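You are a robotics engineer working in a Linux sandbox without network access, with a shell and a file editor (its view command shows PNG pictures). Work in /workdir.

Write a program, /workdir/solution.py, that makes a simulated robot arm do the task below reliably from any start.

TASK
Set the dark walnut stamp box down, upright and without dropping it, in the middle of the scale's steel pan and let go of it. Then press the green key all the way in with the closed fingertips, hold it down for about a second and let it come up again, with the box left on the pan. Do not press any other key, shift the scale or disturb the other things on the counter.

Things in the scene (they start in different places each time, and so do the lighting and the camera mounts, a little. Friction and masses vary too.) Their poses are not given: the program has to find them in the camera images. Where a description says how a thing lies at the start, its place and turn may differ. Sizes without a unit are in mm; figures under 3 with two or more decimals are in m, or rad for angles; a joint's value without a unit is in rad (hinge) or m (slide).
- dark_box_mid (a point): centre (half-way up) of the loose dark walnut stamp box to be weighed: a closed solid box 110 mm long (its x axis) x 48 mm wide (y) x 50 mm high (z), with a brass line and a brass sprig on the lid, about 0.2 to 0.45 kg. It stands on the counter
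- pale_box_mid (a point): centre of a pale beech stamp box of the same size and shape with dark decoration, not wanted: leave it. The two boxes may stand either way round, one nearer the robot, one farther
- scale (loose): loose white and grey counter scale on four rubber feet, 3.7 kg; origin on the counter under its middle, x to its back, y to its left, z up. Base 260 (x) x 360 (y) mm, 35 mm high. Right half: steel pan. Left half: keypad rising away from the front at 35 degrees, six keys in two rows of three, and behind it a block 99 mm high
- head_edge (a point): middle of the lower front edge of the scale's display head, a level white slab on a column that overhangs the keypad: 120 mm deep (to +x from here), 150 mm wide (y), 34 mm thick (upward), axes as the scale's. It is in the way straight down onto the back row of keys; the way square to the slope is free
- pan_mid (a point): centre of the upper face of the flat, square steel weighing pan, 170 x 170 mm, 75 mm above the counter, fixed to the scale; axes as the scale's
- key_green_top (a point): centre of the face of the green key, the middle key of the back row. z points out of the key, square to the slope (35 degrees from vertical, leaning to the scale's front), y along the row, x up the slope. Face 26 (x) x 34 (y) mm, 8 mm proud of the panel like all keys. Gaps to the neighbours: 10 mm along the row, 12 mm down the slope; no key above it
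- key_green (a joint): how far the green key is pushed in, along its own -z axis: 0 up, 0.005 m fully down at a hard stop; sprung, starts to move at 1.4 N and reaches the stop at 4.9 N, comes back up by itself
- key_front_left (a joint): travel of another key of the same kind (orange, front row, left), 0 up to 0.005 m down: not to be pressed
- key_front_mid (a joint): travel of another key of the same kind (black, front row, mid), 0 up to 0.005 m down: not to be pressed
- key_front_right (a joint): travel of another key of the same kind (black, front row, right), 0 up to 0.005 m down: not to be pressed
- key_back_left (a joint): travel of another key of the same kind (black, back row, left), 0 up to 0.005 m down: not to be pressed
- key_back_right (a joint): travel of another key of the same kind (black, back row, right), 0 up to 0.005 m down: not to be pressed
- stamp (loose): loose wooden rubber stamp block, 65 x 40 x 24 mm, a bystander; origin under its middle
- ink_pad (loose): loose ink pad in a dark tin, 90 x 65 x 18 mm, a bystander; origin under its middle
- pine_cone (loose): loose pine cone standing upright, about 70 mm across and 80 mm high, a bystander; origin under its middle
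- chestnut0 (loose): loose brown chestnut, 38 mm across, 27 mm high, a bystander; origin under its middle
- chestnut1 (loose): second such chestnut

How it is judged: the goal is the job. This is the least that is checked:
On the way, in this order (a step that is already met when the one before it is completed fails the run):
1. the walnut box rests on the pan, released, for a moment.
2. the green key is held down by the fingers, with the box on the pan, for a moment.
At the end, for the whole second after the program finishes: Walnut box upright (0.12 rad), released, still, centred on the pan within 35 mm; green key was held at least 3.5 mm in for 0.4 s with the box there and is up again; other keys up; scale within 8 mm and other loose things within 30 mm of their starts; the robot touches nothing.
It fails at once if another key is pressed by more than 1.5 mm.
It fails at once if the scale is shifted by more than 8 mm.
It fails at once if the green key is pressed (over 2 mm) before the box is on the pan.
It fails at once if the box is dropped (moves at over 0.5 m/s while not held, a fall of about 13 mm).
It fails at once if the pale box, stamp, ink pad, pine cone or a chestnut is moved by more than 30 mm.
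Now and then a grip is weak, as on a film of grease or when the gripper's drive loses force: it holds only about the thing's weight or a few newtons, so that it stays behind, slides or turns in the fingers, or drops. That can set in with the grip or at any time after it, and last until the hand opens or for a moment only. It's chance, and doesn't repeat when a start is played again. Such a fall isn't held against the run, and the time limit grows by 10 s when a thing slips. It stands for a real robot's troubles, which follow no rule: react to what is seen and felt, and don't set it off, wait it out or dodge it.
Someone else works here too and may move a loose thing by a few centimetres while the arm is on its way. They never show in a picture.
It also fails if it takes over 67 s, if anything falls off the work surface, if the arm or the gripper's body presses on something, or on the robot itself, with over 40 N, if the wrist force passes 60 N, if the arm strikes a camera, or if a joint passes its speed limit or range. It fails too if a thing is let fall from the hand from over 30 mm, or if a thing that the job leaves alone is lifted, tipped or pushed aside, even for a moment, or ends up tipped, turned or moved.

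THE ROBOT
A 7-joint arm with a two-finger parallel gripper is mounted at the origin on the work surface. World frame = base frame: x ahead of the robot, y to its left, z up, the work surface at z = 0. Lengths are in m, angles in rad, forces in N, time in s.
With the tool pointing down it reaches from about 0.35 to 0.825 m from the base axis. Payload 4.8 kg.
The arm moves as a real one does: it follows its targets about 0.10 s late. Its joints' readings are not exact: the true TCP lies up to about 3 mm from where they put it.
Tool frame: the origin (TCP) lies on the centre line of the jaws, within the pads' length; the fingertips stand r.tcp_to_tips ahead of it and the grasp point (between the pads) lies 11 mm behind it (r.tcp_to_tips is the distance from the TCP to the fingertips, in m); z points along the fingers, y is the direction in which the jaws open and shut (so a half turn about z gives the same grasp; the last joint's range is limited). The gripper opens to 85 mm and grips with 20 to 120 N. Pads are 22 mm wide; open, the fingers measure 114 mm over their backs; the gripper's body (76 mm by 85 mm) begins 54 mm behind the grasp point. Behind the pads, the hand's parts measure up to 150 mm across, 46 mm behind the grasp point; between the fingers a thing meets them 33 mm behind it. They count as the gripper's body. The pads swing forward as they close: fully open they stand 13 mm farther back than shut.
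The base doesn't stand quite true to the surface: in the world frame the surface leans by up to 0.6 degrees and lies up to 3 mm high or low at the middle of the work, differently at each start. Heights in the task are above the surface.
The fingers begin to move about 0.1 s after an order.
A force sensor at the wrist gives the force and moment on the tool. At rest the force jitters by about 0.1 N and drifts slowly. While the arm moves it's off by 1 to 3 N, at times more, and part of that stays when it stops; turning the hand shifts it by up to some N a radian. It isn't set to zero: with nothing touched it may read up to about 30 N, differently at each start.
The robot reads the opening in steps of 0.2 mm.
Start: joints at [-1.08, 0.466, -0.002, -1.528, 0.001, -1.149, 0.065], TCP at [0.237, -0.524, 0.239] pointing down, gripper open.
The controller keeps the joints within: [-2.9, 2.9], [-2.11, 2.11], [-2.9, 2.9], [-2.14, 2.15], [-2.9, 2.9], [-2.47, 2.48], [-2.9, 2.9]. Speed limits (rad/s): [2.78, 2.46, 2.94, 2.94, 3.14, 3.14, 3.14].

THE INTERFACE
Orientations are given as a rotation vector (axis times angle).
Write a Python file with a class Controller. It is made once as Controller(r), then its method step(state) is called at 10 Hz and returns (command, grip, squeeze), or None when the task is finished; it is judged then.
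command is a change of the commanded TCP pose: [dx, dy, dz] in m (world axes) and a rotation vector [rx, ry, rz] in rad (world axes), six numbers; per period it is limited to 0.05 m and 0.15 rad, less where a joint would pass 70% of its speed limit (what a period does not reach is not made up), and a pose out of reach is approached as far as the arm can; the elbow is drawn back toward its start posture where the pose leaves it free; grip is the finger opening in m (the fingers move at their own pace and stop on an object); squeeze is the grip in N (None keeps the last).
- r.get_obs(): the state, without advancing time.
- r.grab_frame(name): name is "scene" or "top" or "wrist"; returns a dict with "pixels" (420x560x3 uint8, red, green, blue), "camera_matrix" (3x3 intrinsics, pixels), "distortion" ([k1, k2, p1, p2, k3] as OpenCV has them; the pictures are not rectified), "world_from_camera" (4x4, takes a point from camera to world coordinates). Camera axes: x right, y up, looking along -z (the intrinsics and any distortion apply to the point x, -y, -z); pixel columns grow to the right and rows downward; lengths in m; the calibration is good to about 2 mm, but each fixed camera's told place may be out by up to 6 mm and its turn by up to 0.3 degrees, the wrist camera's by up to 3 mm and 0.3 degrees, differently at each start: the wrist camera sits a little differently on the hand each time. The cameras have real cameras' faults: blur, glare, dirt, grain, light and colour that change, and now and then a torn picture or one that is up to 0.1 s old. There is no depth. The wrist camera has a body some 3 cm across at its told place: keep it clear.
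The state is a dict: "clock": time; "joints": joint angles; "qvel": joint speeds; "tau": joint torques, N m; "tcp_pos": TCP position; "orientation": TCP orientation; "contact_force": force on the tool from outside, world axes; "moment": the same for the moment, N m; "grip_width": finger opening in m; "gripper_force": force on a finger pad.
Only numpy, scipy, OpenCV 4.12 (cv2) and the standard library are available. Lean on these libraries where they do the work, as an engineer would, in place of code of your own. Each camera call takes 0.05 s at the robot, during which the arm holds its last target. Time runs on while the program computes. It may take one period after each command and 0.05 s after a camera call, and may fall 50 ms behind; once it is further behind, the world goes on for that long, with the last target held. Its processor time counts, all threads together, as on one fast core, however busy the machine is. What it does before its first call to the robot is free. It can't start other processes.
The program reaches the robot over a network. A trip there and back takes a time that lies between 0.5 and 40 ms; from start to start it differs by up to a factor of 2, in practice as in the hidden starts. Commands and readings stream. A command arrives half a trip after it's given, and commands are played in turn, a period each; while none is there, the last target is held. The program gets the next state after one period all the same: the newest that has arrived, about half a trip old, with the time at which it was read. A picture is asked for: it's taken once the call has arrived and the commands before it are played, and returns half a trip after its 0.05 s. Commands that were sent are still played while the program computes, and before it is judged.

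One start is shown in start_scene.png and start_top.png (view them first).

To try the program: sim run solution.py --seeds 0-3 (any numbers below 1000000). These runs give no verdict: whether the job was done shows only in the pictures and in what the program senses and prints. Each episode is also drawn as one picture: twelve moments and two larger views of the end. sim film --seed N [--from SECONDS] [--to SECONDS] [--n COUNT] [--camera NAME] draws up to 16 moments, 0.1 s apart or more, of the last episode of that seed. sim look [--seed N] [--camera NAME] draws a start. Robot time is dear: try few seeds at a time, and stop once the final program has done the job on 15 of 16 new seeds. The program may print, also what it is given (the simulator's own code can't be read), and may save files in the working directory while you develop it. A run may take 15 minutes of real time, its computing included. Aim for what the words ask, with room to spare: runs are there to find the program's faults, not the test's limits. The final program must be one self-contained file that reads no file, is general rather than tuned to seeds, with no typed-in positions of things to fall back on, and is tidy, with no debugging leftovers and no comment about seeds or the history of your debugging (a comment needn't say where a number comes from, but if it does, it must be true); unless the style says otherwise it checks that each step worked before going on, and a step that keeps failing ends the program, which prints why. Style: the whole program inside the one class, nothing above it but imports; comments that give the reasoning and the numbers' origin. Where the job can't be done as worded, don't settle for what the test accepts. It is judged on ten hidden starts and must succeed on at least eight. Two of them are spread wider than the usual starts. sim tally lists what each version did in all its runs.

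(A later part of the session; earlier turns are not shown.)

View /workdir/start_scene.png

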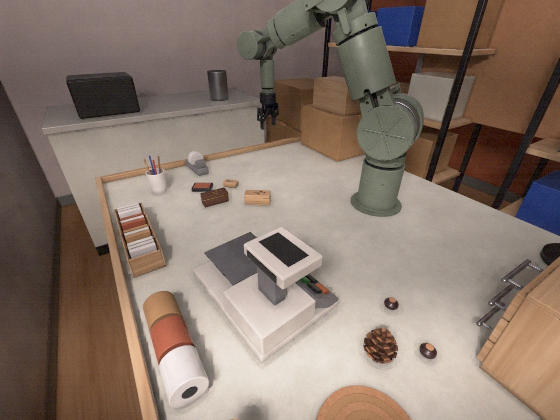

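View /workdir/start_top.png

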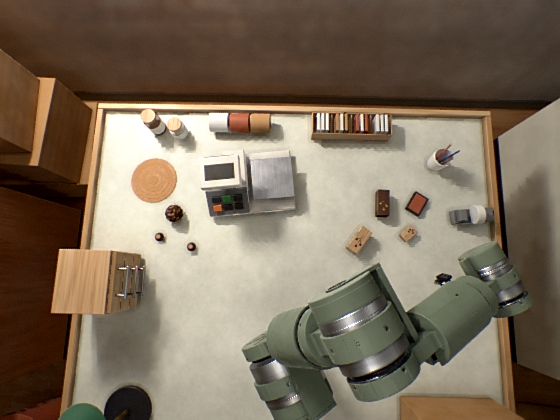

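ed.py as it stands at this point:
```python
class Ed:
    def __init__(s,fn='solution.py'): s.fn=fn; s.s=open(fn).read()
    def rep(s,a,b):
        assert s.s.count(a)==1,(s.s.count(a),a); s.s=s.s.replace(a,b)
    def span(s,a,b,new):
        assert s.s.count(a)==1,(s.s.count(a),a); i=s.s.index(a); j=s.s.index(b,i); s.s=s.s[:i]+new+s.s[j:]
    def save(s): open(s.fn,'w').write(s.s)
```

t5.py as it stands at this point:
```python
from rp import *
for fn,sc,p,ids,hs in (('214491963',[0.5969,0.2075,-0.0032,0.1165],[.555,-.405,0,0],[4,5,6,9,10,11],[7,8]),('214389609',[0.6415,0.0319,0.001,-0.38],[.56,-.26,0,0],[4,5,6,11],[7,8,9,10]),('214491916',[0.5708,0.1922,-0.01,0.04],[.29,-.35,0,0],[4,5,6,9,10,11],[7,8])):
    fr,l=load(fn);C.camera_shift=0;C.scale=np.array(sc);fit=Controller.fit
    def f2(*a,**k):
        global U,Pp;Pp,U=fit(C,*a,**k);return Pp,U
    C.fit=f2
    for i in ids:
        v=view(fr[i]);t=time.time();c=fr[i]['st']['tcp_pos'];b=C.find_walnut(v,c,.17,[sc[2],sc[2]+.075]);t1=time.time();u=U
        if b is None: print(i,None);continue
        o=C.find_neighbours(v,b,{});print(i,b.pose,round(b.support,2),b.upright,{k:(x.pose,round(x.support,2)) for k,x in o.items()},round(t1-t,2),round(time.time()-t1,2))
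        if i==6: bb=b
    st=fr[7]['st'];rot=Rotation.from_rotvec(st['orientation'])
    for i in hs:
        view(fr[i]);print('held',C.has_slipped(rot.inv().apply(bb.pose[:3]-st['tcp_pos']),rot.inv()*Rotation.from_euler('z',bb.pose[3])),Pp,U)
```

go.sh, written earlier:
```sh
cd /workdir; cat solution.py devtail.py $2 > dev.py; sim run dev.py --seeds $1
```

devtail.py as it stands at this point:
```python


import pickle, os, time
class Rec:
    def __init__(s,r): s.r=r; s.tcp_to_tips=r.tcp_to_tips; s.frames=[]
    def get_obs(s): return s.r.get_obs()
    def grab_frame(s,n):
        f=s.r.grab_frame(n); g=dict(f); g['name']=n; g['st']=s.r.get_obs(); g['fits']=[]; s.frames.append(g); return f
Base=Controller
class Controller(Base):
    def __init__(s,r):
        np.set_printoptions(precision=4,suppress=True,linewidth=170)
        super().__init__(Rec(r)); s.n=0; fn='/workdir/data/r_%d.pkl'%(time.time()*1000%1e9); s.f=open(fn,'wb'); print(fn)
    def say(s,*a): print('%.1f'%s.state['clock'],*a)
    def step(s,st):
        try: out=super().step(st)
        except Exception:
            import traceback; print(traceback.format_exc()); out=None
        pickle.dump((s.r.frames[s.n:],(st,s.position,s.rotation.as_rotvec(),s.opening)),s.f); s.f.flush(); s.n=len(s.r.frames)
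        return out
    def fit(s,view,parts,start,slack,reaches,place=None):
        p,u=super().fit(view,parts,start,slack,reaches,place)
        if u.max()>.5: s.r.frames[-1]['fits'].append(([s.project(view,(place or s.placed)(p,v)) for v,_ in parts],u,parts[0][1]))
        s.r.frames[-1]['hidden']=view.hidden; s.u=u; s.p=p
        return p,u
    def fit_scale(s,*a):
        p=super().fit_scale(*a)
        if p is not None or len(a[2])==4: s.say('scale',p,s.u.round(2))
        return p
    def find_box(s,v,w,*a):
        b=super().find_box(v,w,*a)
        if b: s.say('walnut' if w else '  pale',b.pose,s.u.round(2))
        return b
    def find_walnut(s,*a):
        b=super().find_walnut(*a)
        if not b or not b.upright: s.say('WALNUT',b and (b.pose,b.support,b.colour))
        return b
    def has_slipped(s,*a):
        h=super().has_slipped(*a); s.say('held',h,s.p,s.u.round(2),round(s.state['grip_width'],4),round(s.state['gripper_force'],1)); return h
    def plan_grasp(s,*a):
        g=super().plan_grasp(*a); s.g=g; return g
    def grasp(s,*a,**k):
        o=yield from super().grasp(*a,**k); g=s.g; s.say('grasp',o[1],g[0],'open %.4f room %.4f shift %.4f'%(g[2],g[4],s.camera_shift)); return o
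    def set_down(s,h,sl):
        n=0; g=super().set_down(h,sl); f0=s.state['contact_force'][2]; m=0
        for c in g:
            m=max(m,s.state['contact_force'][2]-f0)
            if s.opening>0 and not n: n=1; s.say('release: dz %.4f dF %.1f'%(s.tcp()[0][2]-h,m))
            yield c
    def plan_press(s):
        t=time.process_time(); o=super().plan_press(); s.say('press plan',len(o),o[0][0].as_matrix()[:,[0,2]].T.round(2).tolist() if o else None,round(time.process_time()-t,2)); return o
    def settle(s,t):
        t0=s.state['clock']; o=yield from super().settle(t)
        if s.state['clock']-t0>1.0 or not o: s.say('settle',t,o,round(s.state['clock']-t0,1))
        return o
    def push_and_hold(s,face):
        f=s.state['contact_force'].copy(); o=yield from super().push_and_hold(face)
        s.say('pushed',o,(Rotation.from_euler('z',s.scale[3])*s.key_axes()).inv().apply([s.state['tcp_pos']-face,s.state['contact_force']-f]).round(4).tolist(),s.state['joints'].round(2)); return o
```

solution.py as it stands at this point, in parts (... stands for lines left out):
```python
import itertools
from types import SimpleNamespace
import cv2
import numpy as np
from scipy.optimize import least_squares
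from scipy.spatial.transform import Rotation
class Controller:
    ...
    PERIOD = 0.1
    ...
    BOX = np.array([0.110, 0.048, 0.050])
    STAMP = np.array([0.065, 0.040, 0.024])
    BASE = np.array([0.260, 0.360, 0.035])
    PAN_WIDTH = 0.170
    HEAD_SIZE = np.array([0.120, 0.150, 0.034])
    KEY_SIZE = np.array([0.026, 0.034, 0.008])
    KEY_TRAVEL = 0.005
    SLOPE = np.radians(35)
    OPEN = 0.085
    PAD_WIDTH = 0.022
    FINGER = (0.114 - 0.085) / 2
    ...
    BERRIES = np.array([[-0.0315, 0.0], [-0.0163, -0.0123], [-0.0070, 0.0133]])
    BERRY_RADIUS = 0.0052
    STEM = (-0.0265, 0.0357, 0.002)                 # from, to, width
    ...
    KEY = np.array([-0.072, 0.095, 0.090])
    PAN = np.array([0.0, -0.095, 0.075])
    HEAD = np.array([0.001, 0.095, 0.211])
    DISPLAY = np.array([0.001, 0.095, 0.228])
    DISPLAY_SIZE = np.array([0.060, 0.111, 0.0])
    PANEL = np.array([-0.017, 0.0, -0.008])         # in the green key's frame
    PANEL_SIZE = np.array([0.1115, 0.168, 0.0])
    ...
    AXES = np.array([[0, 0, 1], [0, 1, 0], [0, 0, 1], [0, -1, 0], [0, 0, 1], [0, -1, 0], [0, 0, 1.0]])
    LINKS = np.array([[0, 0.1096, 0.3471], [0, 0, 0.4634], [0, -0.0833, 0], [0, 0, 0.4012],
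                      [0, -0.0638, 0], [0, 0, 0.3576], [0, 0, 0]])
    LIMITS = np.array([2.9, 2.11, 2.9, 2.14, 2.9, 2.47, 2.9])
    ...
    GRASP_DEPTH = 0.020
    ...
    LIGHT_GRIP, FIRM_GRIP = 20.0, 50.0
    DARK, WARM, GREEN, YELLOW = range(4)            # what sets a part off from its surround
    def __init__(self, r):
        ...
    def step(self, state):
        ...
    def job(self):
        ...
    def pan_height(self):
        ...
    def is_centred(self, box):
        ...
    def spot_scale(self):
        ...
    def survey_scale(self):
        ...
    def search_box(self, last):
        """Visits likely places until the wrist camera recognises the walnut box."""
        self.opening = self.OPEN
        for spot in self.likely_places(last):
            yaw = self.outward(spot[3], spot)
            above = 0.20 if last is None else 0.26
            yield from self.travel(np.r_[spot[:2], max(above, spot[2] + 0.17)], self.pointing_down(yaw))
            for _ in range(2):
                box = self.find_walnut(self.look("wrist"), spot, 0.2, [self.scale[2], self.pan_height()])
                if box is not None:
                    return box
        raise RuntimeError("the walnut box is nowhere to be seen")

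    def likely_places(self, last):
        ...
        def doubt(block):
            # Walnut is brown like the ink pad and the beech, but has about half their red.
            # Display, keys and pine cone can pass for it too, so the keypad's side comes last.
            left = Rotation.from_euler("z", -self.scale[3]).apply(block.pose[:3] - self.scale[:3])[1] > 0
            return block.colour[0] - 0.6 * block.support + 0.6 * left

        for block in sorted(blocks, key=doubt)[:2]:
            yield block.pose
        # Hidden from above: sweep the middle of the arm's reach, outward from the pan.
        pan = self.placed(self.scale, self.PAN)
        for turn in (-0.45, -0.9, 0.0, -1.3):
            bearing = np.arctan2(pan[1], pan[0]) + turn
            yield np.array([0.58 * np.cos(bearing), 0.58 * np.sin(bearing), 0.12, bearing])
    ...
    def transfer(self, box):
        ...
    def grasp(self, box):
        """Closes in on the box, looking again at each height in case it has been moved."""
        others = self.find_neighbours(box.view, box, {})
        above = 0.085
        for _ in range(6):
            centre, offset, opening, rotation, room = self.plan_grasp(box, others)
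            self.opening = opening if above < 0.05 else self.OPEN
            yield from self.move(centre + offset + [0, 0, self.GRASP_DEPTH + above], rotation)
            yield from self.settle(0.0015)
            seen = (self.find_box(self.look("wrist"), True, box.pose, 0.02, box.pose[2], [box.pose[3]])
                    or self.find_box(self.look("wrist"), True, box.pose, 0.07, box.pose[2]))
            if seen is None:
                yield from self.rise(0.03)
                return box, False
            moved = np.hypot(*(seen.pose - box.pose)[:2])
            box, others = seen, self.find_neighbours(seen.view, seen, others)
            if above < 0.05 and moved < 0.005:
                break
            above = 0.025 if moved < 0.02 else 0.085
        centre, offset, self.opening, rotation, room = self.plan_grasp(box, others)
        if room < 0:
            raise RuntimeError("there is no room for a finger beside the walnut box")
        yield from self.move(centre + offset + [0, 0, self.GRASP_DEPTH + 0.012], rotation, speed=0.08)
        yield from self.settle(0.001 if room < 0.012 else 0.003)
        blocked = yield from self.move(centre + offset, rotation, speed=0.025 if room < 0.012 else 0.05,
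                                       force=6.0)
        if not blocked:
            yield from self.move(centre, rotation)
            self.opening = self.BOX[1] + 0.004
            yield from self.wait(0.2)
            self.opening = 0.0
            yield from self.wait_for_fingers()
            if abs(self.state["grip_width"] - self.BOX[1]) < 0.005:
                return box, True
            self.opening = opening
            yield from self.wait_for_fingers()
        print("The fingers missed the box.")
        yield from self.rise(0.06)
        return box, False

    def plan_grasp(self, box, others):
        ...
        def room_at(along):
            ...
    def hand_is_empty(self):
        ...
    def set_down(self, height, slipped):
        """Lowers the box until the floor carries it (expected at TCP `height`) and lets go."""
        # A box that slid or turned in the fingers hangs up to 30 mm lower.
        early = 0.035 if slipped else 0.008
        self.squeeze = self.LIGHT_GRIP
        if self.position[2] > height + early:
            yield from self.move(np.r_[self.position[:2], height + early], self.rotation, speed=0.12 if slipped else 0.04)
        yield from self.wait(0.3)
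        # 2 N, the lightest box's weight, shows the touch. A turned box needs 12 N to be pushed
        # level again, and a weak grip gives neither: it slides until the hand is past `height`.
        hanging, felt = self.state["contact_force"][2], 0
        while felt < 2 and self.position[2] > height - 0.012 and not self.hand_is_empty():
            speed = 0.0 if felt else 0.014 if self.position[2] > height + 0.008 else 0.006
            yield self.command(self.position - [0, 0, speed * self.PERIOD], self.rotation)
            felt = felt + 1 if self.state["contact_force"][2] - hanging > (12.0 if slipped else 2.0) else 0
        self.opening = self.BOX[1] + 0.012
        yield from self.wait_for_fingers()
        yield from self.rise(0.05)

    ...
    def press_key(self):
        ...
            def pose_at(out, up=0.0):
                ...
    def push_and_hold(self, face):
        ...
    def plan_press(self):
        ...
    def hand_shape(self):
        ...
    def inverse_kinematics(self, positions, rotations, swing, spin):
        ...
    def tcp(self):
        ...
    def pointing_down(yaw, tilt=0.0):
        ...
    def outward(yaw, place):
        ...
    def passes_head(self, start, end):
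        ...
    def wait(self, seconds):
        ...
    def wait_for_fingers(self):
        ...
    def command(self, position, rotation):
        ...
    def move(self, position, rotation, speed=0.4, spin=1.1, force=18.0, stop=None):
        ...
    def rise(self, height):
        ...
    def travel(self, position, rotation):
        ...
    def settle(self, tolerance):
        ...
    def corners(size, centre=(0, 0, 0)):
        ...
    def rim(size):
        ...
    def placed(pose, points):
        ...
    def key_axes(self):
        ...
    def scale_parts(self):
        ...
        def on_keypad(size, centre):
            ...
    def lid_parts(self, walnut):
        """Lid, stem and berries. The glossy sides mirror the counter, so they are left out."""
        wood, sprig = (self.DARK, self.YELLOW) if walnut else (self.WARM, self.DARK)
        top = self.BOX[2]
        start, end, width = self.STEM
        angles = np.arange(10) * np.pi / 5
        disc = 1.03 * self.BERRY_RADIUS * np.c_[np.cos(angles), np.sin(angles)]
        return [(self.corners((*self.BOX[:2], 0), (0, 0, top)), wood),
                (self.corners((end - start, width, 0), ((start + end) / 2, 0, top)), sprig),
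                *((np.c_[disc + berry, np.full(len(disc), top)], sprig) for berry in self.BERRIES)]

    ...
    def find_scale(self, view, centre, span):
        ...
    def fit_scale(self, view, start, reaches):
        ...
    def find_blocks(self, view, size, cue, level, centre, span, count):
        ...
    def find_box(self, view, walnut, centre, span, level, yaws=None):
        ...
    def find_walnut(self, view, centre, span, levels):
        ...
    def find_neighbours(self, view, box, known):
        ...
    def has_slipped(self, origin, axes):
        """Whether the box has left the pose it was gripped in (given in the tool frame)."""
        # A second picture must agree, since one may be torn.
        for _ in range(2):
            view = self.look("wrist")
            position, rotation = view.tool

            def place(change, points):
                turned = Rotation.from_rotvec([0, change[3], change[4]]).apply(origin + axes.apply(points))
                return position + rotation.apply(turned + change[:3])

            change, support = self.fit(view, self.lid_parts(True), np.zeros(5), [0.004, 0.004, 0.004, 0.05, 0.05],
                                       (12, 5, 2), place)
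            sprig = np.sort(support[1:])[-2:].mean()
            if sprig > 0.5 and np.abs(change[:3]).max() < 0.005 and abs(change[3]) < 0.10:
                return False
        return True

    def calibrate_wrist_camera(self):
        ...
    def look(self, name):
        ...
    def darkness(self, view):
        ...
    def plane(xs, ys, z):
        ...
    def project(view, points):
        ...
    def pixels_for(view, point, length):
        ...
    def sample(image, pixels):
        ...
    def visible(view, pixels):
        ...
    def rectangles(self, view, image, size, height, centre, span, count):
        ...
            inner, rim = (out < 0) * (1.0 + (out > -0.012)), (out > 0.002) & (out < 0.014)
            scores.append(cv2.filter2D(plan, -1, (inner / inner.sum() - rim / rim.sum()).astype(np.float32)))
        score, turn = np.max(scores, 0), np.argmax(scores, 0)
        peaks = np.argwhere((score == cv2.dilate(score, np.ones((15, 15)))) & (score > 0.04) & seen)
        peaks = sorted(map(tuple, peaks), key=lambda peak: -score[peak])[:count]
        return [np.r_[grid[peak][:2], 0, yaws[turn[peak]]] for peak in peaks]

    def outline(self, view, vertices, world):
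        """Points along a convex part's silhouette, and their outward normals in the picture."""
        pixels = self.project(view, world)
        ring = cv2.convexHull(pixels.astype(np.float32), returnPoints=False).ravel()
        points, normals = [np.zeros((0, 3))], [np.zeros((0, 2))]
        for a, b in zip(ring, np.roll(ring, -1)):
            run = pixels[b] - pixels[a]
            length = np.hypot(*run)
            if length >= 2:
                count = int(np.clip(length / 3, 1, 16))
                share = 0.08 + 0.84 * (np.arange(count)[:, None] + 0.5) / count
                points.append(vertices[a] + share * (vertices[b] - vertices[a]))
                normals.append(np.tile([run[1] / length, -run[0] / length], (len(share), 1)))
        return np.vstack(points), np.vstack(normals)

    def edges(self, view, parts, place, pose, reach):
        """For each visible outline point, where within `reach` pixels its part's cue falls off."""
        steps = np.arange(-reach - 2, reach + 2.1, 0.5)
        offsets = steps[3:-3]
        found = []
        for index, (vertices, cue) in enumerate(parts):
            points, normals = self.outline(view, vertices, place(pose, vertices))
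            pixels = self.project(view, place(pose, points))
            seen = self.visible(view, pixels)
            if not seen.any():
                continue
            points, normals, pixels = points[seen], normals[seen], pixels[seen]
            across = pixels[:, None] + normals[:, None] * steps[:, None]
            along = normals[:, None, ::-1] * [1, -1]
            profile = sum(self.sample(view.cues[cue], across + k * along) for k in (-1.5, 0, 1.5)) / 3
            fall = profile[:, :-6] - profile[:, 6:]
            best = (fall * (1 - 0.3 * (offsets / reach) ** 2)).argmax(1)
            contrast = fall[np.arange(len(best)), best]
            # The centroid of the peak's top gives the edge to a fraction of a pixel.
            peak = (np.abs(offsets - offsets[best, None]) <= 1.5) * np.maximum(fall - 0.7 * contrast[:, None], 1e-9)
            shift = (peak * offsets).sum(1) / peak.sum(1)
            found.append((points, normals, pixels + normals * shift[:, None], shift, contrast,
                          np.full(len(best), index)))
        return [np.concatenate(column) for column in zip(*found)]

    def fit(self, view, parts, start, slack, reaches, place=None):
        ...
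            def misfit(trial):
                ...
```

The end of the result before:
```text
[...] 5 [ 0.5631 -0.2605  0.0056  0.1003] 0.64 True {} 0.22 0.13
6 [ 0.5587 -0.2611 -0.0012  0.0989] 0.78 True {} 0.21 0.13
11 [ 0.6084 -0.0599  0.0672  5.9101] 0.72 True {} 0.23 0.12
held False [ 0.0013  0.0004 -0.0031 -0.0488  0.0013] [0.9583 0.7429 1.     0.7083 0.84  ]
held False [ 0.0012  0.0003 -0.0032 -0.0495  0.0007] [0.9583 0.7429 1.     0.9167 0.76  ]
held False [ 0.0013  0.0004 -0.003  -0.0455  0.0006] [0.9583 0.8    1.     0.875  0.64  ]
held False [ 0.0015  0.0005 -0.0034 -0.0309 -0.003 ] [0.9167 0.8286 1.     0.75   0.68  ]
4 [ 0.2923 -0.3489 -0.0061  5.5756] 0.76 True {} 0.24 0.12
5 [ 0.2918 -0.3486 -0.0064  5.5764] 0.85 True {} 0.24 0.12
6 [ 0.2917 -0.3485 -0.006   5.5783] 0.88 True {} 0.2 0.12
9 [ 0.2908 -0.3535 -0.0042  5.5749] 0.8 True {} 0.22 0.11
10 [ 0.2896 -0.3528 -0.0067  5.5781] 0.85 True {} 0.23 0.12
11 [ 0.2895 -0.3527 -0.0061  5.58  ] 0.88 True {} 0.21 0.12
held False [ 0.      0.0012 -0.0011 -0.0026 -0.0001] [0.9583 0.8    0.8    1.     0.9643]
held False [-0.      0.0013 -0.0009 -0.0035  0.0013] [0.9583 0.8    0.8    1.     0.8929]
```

```bash
cd /workdir; python3 - <<'E'
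from ed import Ed
e=Ed()
e.rep('''"""Lid, stem and berries. The glossy sides mirror the counter, so they are left out."""''','''"""Lid, stem and berries. The glossy sides mirror the counter, so their edges are left out."""''')
e.rep("[(self.corners((*self.BOX[:2], 0), (0, 0, top)), wood),","[(self.corners(self.BOX, (0, 0, top / 2)), wood, top / 2),")
e.rep("def outline(self, view, vertices, world):\n        \"\"\"Points along a convex part's silhouette, and their outward normals in the picture.\"\"\"","def outline(self, view, vertices, world, floor=-np.inf):\n        \"\"\"Points on a convex part's silhouette above `floor`, and their outward normals in the picture.\"\"\"")
e.rep("if length >= 2:","if length >= 2 and vertices[[a, b], 2].min() > floor:")
e.rep("for index, (vertices, cue) in enumerate(parts):\n            points, normals = self.outline(view, vertices, place(pose, vertices))","for index, (vertices, cue, *floor) in enumerate(parts):\n            points, normals = self.outline(view, vertices, place(pose, vertices), *floor)")
e.span("            above = 0.20 if last","            for _ in range(2):","            yield from self.travel(spot[:3] + [0, 0, 0.20], self.pointing_down(yaw))\n")
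e.rep("0.58 * np.sin(bearing), 0.12, bearing","0.58 * np.sin(bearing), 0.10, bearing")
e.span('        """Closes in on the box, looking','        centre, offset, self.opening, rotation, room = self.plan_grasp(box, others)\n        if room','''        """Hovers just over the lid until two looks agree, as the box may be moved, then grips."""
        others = self.find_neighbours(box.view, box, {})
        for _ in range(4):
            centre, offset, self.opening, rotation, room = self.plan_grasp(box, others)
            yield from self.move(centre + offset + [0, 0, self.GRASP_DEPTH + 0.028], rotation, speed=0.2)
            yield from self.settle(0.003)
            seen = (self.find_box(self.look("wrist"), True, box.pose, 0.02, box.pose[2], [box.pose[3]])
                    or self.find_box(self.look("wrist"), True, box.pose, 0.07, box.pose[2]))
            if seen is None:
                return box, False
            moved = np.hypot(*(seen.pose - box.pose)[:2])
            box, others = seen, self.find_neighbours(seen.view, seen, others)
            if moved < 0.008:
                break
''')
e.rep("            self.opening = opening\n","            self.opening = self.BOX[1] + 0.012\n")
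e.save()
e=Ed('devtail.py');e.rep("for v,_ in parts","for v,*_ in parts");e.save()
E
OMP_NUM_THREADS=1 python3 t5.py;  sh go.sh 8,11,14,16 | tee o.txt
```

```text
4 [ 0.5521 -0.411  -0.0036  6.0791] 0.83 True {'pale': (array([ 0.5762, -0.3294, -0.0032,  5.9954]), np.float64(0.98)), 'stamp': (array([ 0.4161, -0.4686, -0.0181, -0.6196]), np.float64(0.91))} 0.22 0.12
5 [ 0.5603 -0.3977 -0.0043  6.074 ] 0.82 True {'pale': (array([ 0.5742, -0.3263, -0.0095,  6.0006]), np.float64(0.96)), 'stamp': (array([ 0.5709, -0.5333,  0.0136,  0.3449]), np.float64(0.72))} 0.2 0.14
6 [ 0.5606 -0.3976 -0.0025  6.0768] 0.88 True {'stamp': (array([ 0.5676, -0.54  ,  0.0017,  0.3614]), np.float64(0.78))} 0.25 0.17
9 [ 0.5696 -0.3963 -0.0046  6.0859] 0.76 True {'pale': (array([ 0.5764, -0.3264, -0.0041,  6.0026]), np.float64(0.98)), 'stamp': (array([ 0.423 , -0.4685, -0.0079, -0.574 ]), np.float64(0.77))} 0.26 0.14
10 [ 0.5691 -0.396  -0.0034  6.0864] 0.84 True {} 0.22 0.18
11 [ 0.569  -0.3958 -0.0026  6.0861] 0.87 True {} 0.23 0.18
held False [-0.0003  0.0024 -0.0005 -0.0065  0.0053] [0.75   0.8857 1.     1.     1.    ]
held False [-0.0003  0.0025 -0.0003 -0.0068  0.0052] [0.625  0.8286 1.     1.     1.    ]
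4 [ 0.5582 -0.2606 -0.0043  0.0923] 0.7 True {'pale': (array([ 0.414 , -0.3084, -0.0059,  5.7488]), np.float64(0.98))} 0.24 0.12
5 [ 0.5586 -0.2607 -0.0023  0.097 ] 0.79 True {'stamp': (array([ 0.4539, -0.3269,  0.0202,  1.01  ]), np.float64(0.56))} 0.21 0.14
6 [ 0.5585 -0.2611 -0.0015  0.0984] 0.84 True {} 0.21 0.13
11 [ 0.6095 -0.0626  0.0625  5.9062] 0.82 True {} 0.23 0.13
held False [-0.0001  0.0005 -0.001  -0.0001 -0.0016] [1.     0.7429 1.     1.     1.    ]
held False [ 0.0001  0.0003 -0.0015 -0.0087 -0.0001] [1.     0.8286 1.     1.     1.    ]
held False [-0.0002  0.0005 -0.001  -0.0007 -0.0014] [1.     0.8857 1.     1.     1.    ]
held False [-0.0002  0.0006 -0.001   0.0012 -0.0011] [1.     0.8857 1.     0.913  1.    ]
4 [ 0.2927 -0.3493 -0.0051  5.5756] 0.76 True {} 0.24 0.11
5 [ 0.2917 -0.3485 -0.0066  5.5767] 0.85 True {} 0.23 0.11
6 [ 0.2908 -0.3479 -0.0073  5.5764] 0.88 True {} 0.21 0.13
9 [ 0.2911 -0.3536 -0.0033  5.5751] 0.8 True {} 0.23 0.11
10 [ 0.2897 -0.3528 -0.0066  5.5787] 0.84 True {} 0.24 0.11
11 [ 0.2888 -0.3523 -0.0071  5.5791] 0.88 True {} 0.2 0.12
held False [ 0.0006  0.0012 -0.0015  0.0122 -0.0034] [0.875  0.8571 0.8    1.     0.9615]
held False [ 0.0006  0.0013 -0.0013  0.0131 -0.0028] [0.75   0.8857 0.8    1.     0.9231]
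seed 8: ran (40.89 s, 1.02 s of it while the program computed)
  peaks (forces smoothed over 0.04 s; joint_speed as a share of its limit): {'wrist_N': 22.54, 'joint_speed': 0.5}; upsets: ['dark_box was moved 16 mm at 8.9 s']
  printed:
    /workdir/data/r_214659502.pkl
    0.0 scale [ 0.5959  0.2019 -0.0001  0.1307] [0.75 0.75 0.79 1.  ]
    4.3 scale [ 0.597   0.2076 -0.0032  0.117 ] [0.65 0.56 0.66 1.  ]
    8.1 walnut [ 0.5517 -0.4122 -0.0037  6.0774] [0.92 0.18 1.   1.   1.  ]
    8.1   pale [ 0.5759 -0.3306 -0.0033  5.9956] [0.88 0.91 1.   1.   1.  ]
    10.1 walnut [ 0.5608 -0.3988 -0.0022  6.0756] [0.86 0.5  1.   1.   1.  ]
    11.0 walnut [ 0.5602 -0.3988 -0.0027  6.0762] [0.92 0.44 1.   1.   1.  ]
    12.7 settle 0.001 True 1.2
    15.9 grasp True [ 0.5602 -0.3988  0.0273] open 0.0611 room 0.0063 shift 0.0013
    16.7 held False [ 0.001   0.0001 -0.0018 -0.0058  0.0057] [0.62 0.74 1.   1.   1.  ] 0.0472 58.8
    18.2 held False [ 0.0013  0.0001 -0.0021 -0.0015  0.0029] [1.   0.83 1.   1.   1.  ] 0.0472 58.9
    22.3 held False [ 0.0016  0.0002 -0.0025 -0.0016  0.0026] [0.62 0.91 1.   1.   0.96] 0.0472 58.9
    25.4 release: dz -0.0017 dF 25.2
    29.3 scale [ 0.5969  0.2074 -0.0035  0.1157] [0.71 0.59 0.5  1.  ]
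    29.3 walnut [0.6148 0.1094 0.0621 0.1215] [1. 0. 1. 1. 1.]
    29.3 press plan 20 [[0.82, 0.0, 0.57], [0.57, -0.0, -0.82]] 0.06
    32.5 scale [ 0.5952  0.207  -0.0075  0.1069] [1.   0.83 0.25 0.  ]
    38.0 pushed True [[0.0002, 0.0001, -0.0014], [4.4321, 2.9479, 18.1672]] [ 1.27  0.83 -0.6  -2.01  0.22  0.04  0.6 ]
    Done: the box is on the pan and the green key was pressed and let up.
seed 11: ran (39.88 s, 1.06 s of it while the program computed)
  peaks (forces smoothed over 0.04 s; joint_speed as a share of its limit): {'wrist_N': 42.32, 'joint_speed': 0.72}
  printed:
    /workdir/data/r_214659415.pkl
    0.0 scale [ 0.5632  0.1884 -0.0001  0.0505] [0.75 0.75 0.74 1.  ]
    4.3 scale [ 0.571   0.1923 -0.0103  0.041 ] [1.   0.84 0.61 1.  ]
    8.2 walnut [ 0.2928 -0.3489 -0.0054  5.5752] [0.94 0.   1.   1.   1.  ]
    10.2 walnut [ 0.2913 -0.3477 -0.0071  5.5768] [1.   0.41 1.   1.   1.  ]
    13.5 grasp True [ 0.2913 -0.3477  0.0229] open 0.0680 room 0.4227 shift -0.0004
    14.3 held False [-0.0023  0.0004 -0.0002  0.0177  0.0021] [0.5  0.66 0.62 0.95 1.  ] 0.0472 60.1
    15.7 held False [-0.0024  0.0005 -0.0002  0.0117  0.0048] [0.62 0.51 0.62 0.95 0.92] 0.0472 60.2
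    20.0 held False [-0.0023 -0.001  -0.0004 -0.0064  0.0027] [0.88 0.89 0.5  1.   1.  ] 0.0472 60.2
    22.3 release: dz 0.0030 dF 27.9
    26.1 scale [ 0.5712  0.1922 -0.0101  0.0406] [1.   0.84 0.55 1.  ]
    26.1 walnut [0.578  0.0884 0.0572 0.0374] [1. 0. 1. 1. 1.]
    26.1 press plan 20 [[0.61, -0.47, 0.64], [0.54, -0.34, -0.77]] 0.06
    30.9 settle 0.003 True 1.3
    30.9 scale [ 0.5712  0.1921 -0.0105  0.035 ] [0.98 0.   0.74 1.  ]
    37.0 pushed True [[0.0003, 0.0004, -0.0032], [0.7806, 2.4329, 10.7885]] [ 1.38  0.93 -0.58 -1.9  -0.58 -0.44  2.15]
    Done: the box is on the pan and the green key was pressed and let up.
seed 14: ran (33.07 s, 0.86 s of it while the program computed)
  peaks (forces smoothed over 0.04 s; joint_speed as a share of its limit): {'wrist_N': 48.01, 'joint_speed': 0.36}
  printed:
    /workdir/data/r_214659480.pkl
    0.0 scale [ 0.6727  0.0333 -0.0002  0.2023] [1.   0.75 0.63 1.  ]
    3.6 scale [ 0.6759  0.0275 -0.004   0.1852] [0.91 0.97 0.61 1.  ]
    5.8 walnut [ 0.5043 -0.2516 -0.      0.1614] [1.   0.29 1.   1.   1.  ]
    5.8   pale [ 0.5693 -0.3412 -0.0017  5.9888] [1.   0.85 0.6  0.6  0.6 ]
    7.8 walnut [ 0.5027 -0.2522 -0.0013  0.1623] [1.   0.82 1.   1.   1.  ]
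    7.8   pale [ 0.5703 -0.3399  0.0039  5.9914] [0.73 0.88 1.   1.   0.7 ]
    10.7 grasp True [ 0.5027 -0.2522  0.0287] open 0.0646 room 0.0132 shift -0.0005
    11.5 held False [ 0.0009  0.0002 -0.0002  0.0026 -0.0019] [1.   0.89 1.   1.   0.96] 0.0472 59.7
    13.0 held False [ 0.0009  0.0001 -0.0003 -0.0002 -0.0014] [1.   0.89 1.   1.   0.96] 0.0472 59.7
    15.2 held False [ 0.0006  0.0003 -0.0002 -0.0035 -0.0019] [1.   0.91 1.   1.   0.96] 0.0472 59.7
    17.7 release: dz 0.0031 dF 50.3
    21.4 scale [ 0.6756  0.0274 -0.004   0.1812] [0.89 1.   0.73 0.94]
    21.4 walnut [ 0.6955 -0.061   0.0843  0.2   ] [0.75 0.41 1.   1.   0.8 ]
    21.4 press plan 20 [[0.82, -0.0, 0.57], [0.56, 0.17, -0.81]] 0.06
    24.4 scale [ 0.6763  0.0255 -0.0079  0.1872] [1.   1.   0.62 0.  ]
    30.2 pushed True [[0.0005, -0.0005, -0.0006], [-2.6598, -0.985, 11.0009]] [ 0.04  0.55 -0.11 -2.02  1.56 -0.35 -1.73]
    Done: the box is on the pan and the green key was pressed and let up.
seed 16: ran (33.88 s, 0.89 s of it while the program computed)
  peaks (forces smoothed over 0.04 s; joint_speed as a share of its limit): {'wrist_N': 14.26, 'joint_speed': 0.39}; upsets: ['dark_box was moved 20 mm at 5.4 s']
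  printed:
    /workdir/data/r_214659504.pkl
    0.0 scale [ 0.6674  0.089  -0.0002  0.0944] [0.88 0.75 0.63 1.  ]
    3.9 scale [ 0.6711  0.0932 -0.0017  0.075 ] [0.86 0.94 0.7  1.  ]
    6.4 walnut [ 0.4903 -0.2443  0.0037  0.3805] [1.   0.15 1.   1.   0.9 ]
    6.4   pale [ 0.4483 -0.3385  0.0023  0.1278] [1.   0.91 1.   1.   1.  ]
    8.4 walnut [ 0.4898 -0.2442  0.0035  0.3797] [1.   0.79 1.   1.   1.  ]
    11.2 grasp True [ 0.4898 -0.2442  0.0335] open 0.0680 room 0.0238 shift 0.0006
    12.0 held False [-0.0006 -0.0002  0.0013 -0.0081  0.0009] [1.   0.86 1.   1.   1.  ] 0.0472 59.6
    13.5 held False [-0.0008 -0.0001  0.0013 -0.0092  0.0004] [1.   0.86 1.   1.   1.  ] 0.0472 59.6
    16.1 held False [-0.0012  0.0004  0.0013 -0.006   0.0023] [1.   0.89 1.   1.   1.  ] 0.0472 59.7
    18.2 release: dz 0.0052 dF 14.6
    21.9 scale [ 0.6711  0.0932 -0.0016  0.0754] [0.86 1.   0.75 0.92]
    21.9 walnut [ 0.6838 -0.0072  0.0638  0.0758] [1.   0.19 1.   1.   1.  ]
    21.9 press plan 20 [[0.82, -0.0, 0.57], [0.56, 0.17, -0.81]] 0.06
    24.9 scale [ 0.6706  0.0908 -0.0046  0.0697] [0.89 1.   0.64 0.  ]
    31.0 pushed True [[0.0003, -0.0004, -0.0026], [-3.9644, -1.572, 11.1048]] [ 0.09  0.48  0.28 -2.14  0.74  0.13 -0.6 ]
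    Done: the box is on the pan and the green key was pressed and let up.
seed 8 drawn, picture: /workdir/pics/film_10_8.png
seed 11 drawn, picture: /workdir/pics/film_10_11.png
seed 14 drawn, picture: /workdir/pics/film_10_14.png
seed 16 drawn, picture: /workdir/pics/film_10_16.png
4 run
```

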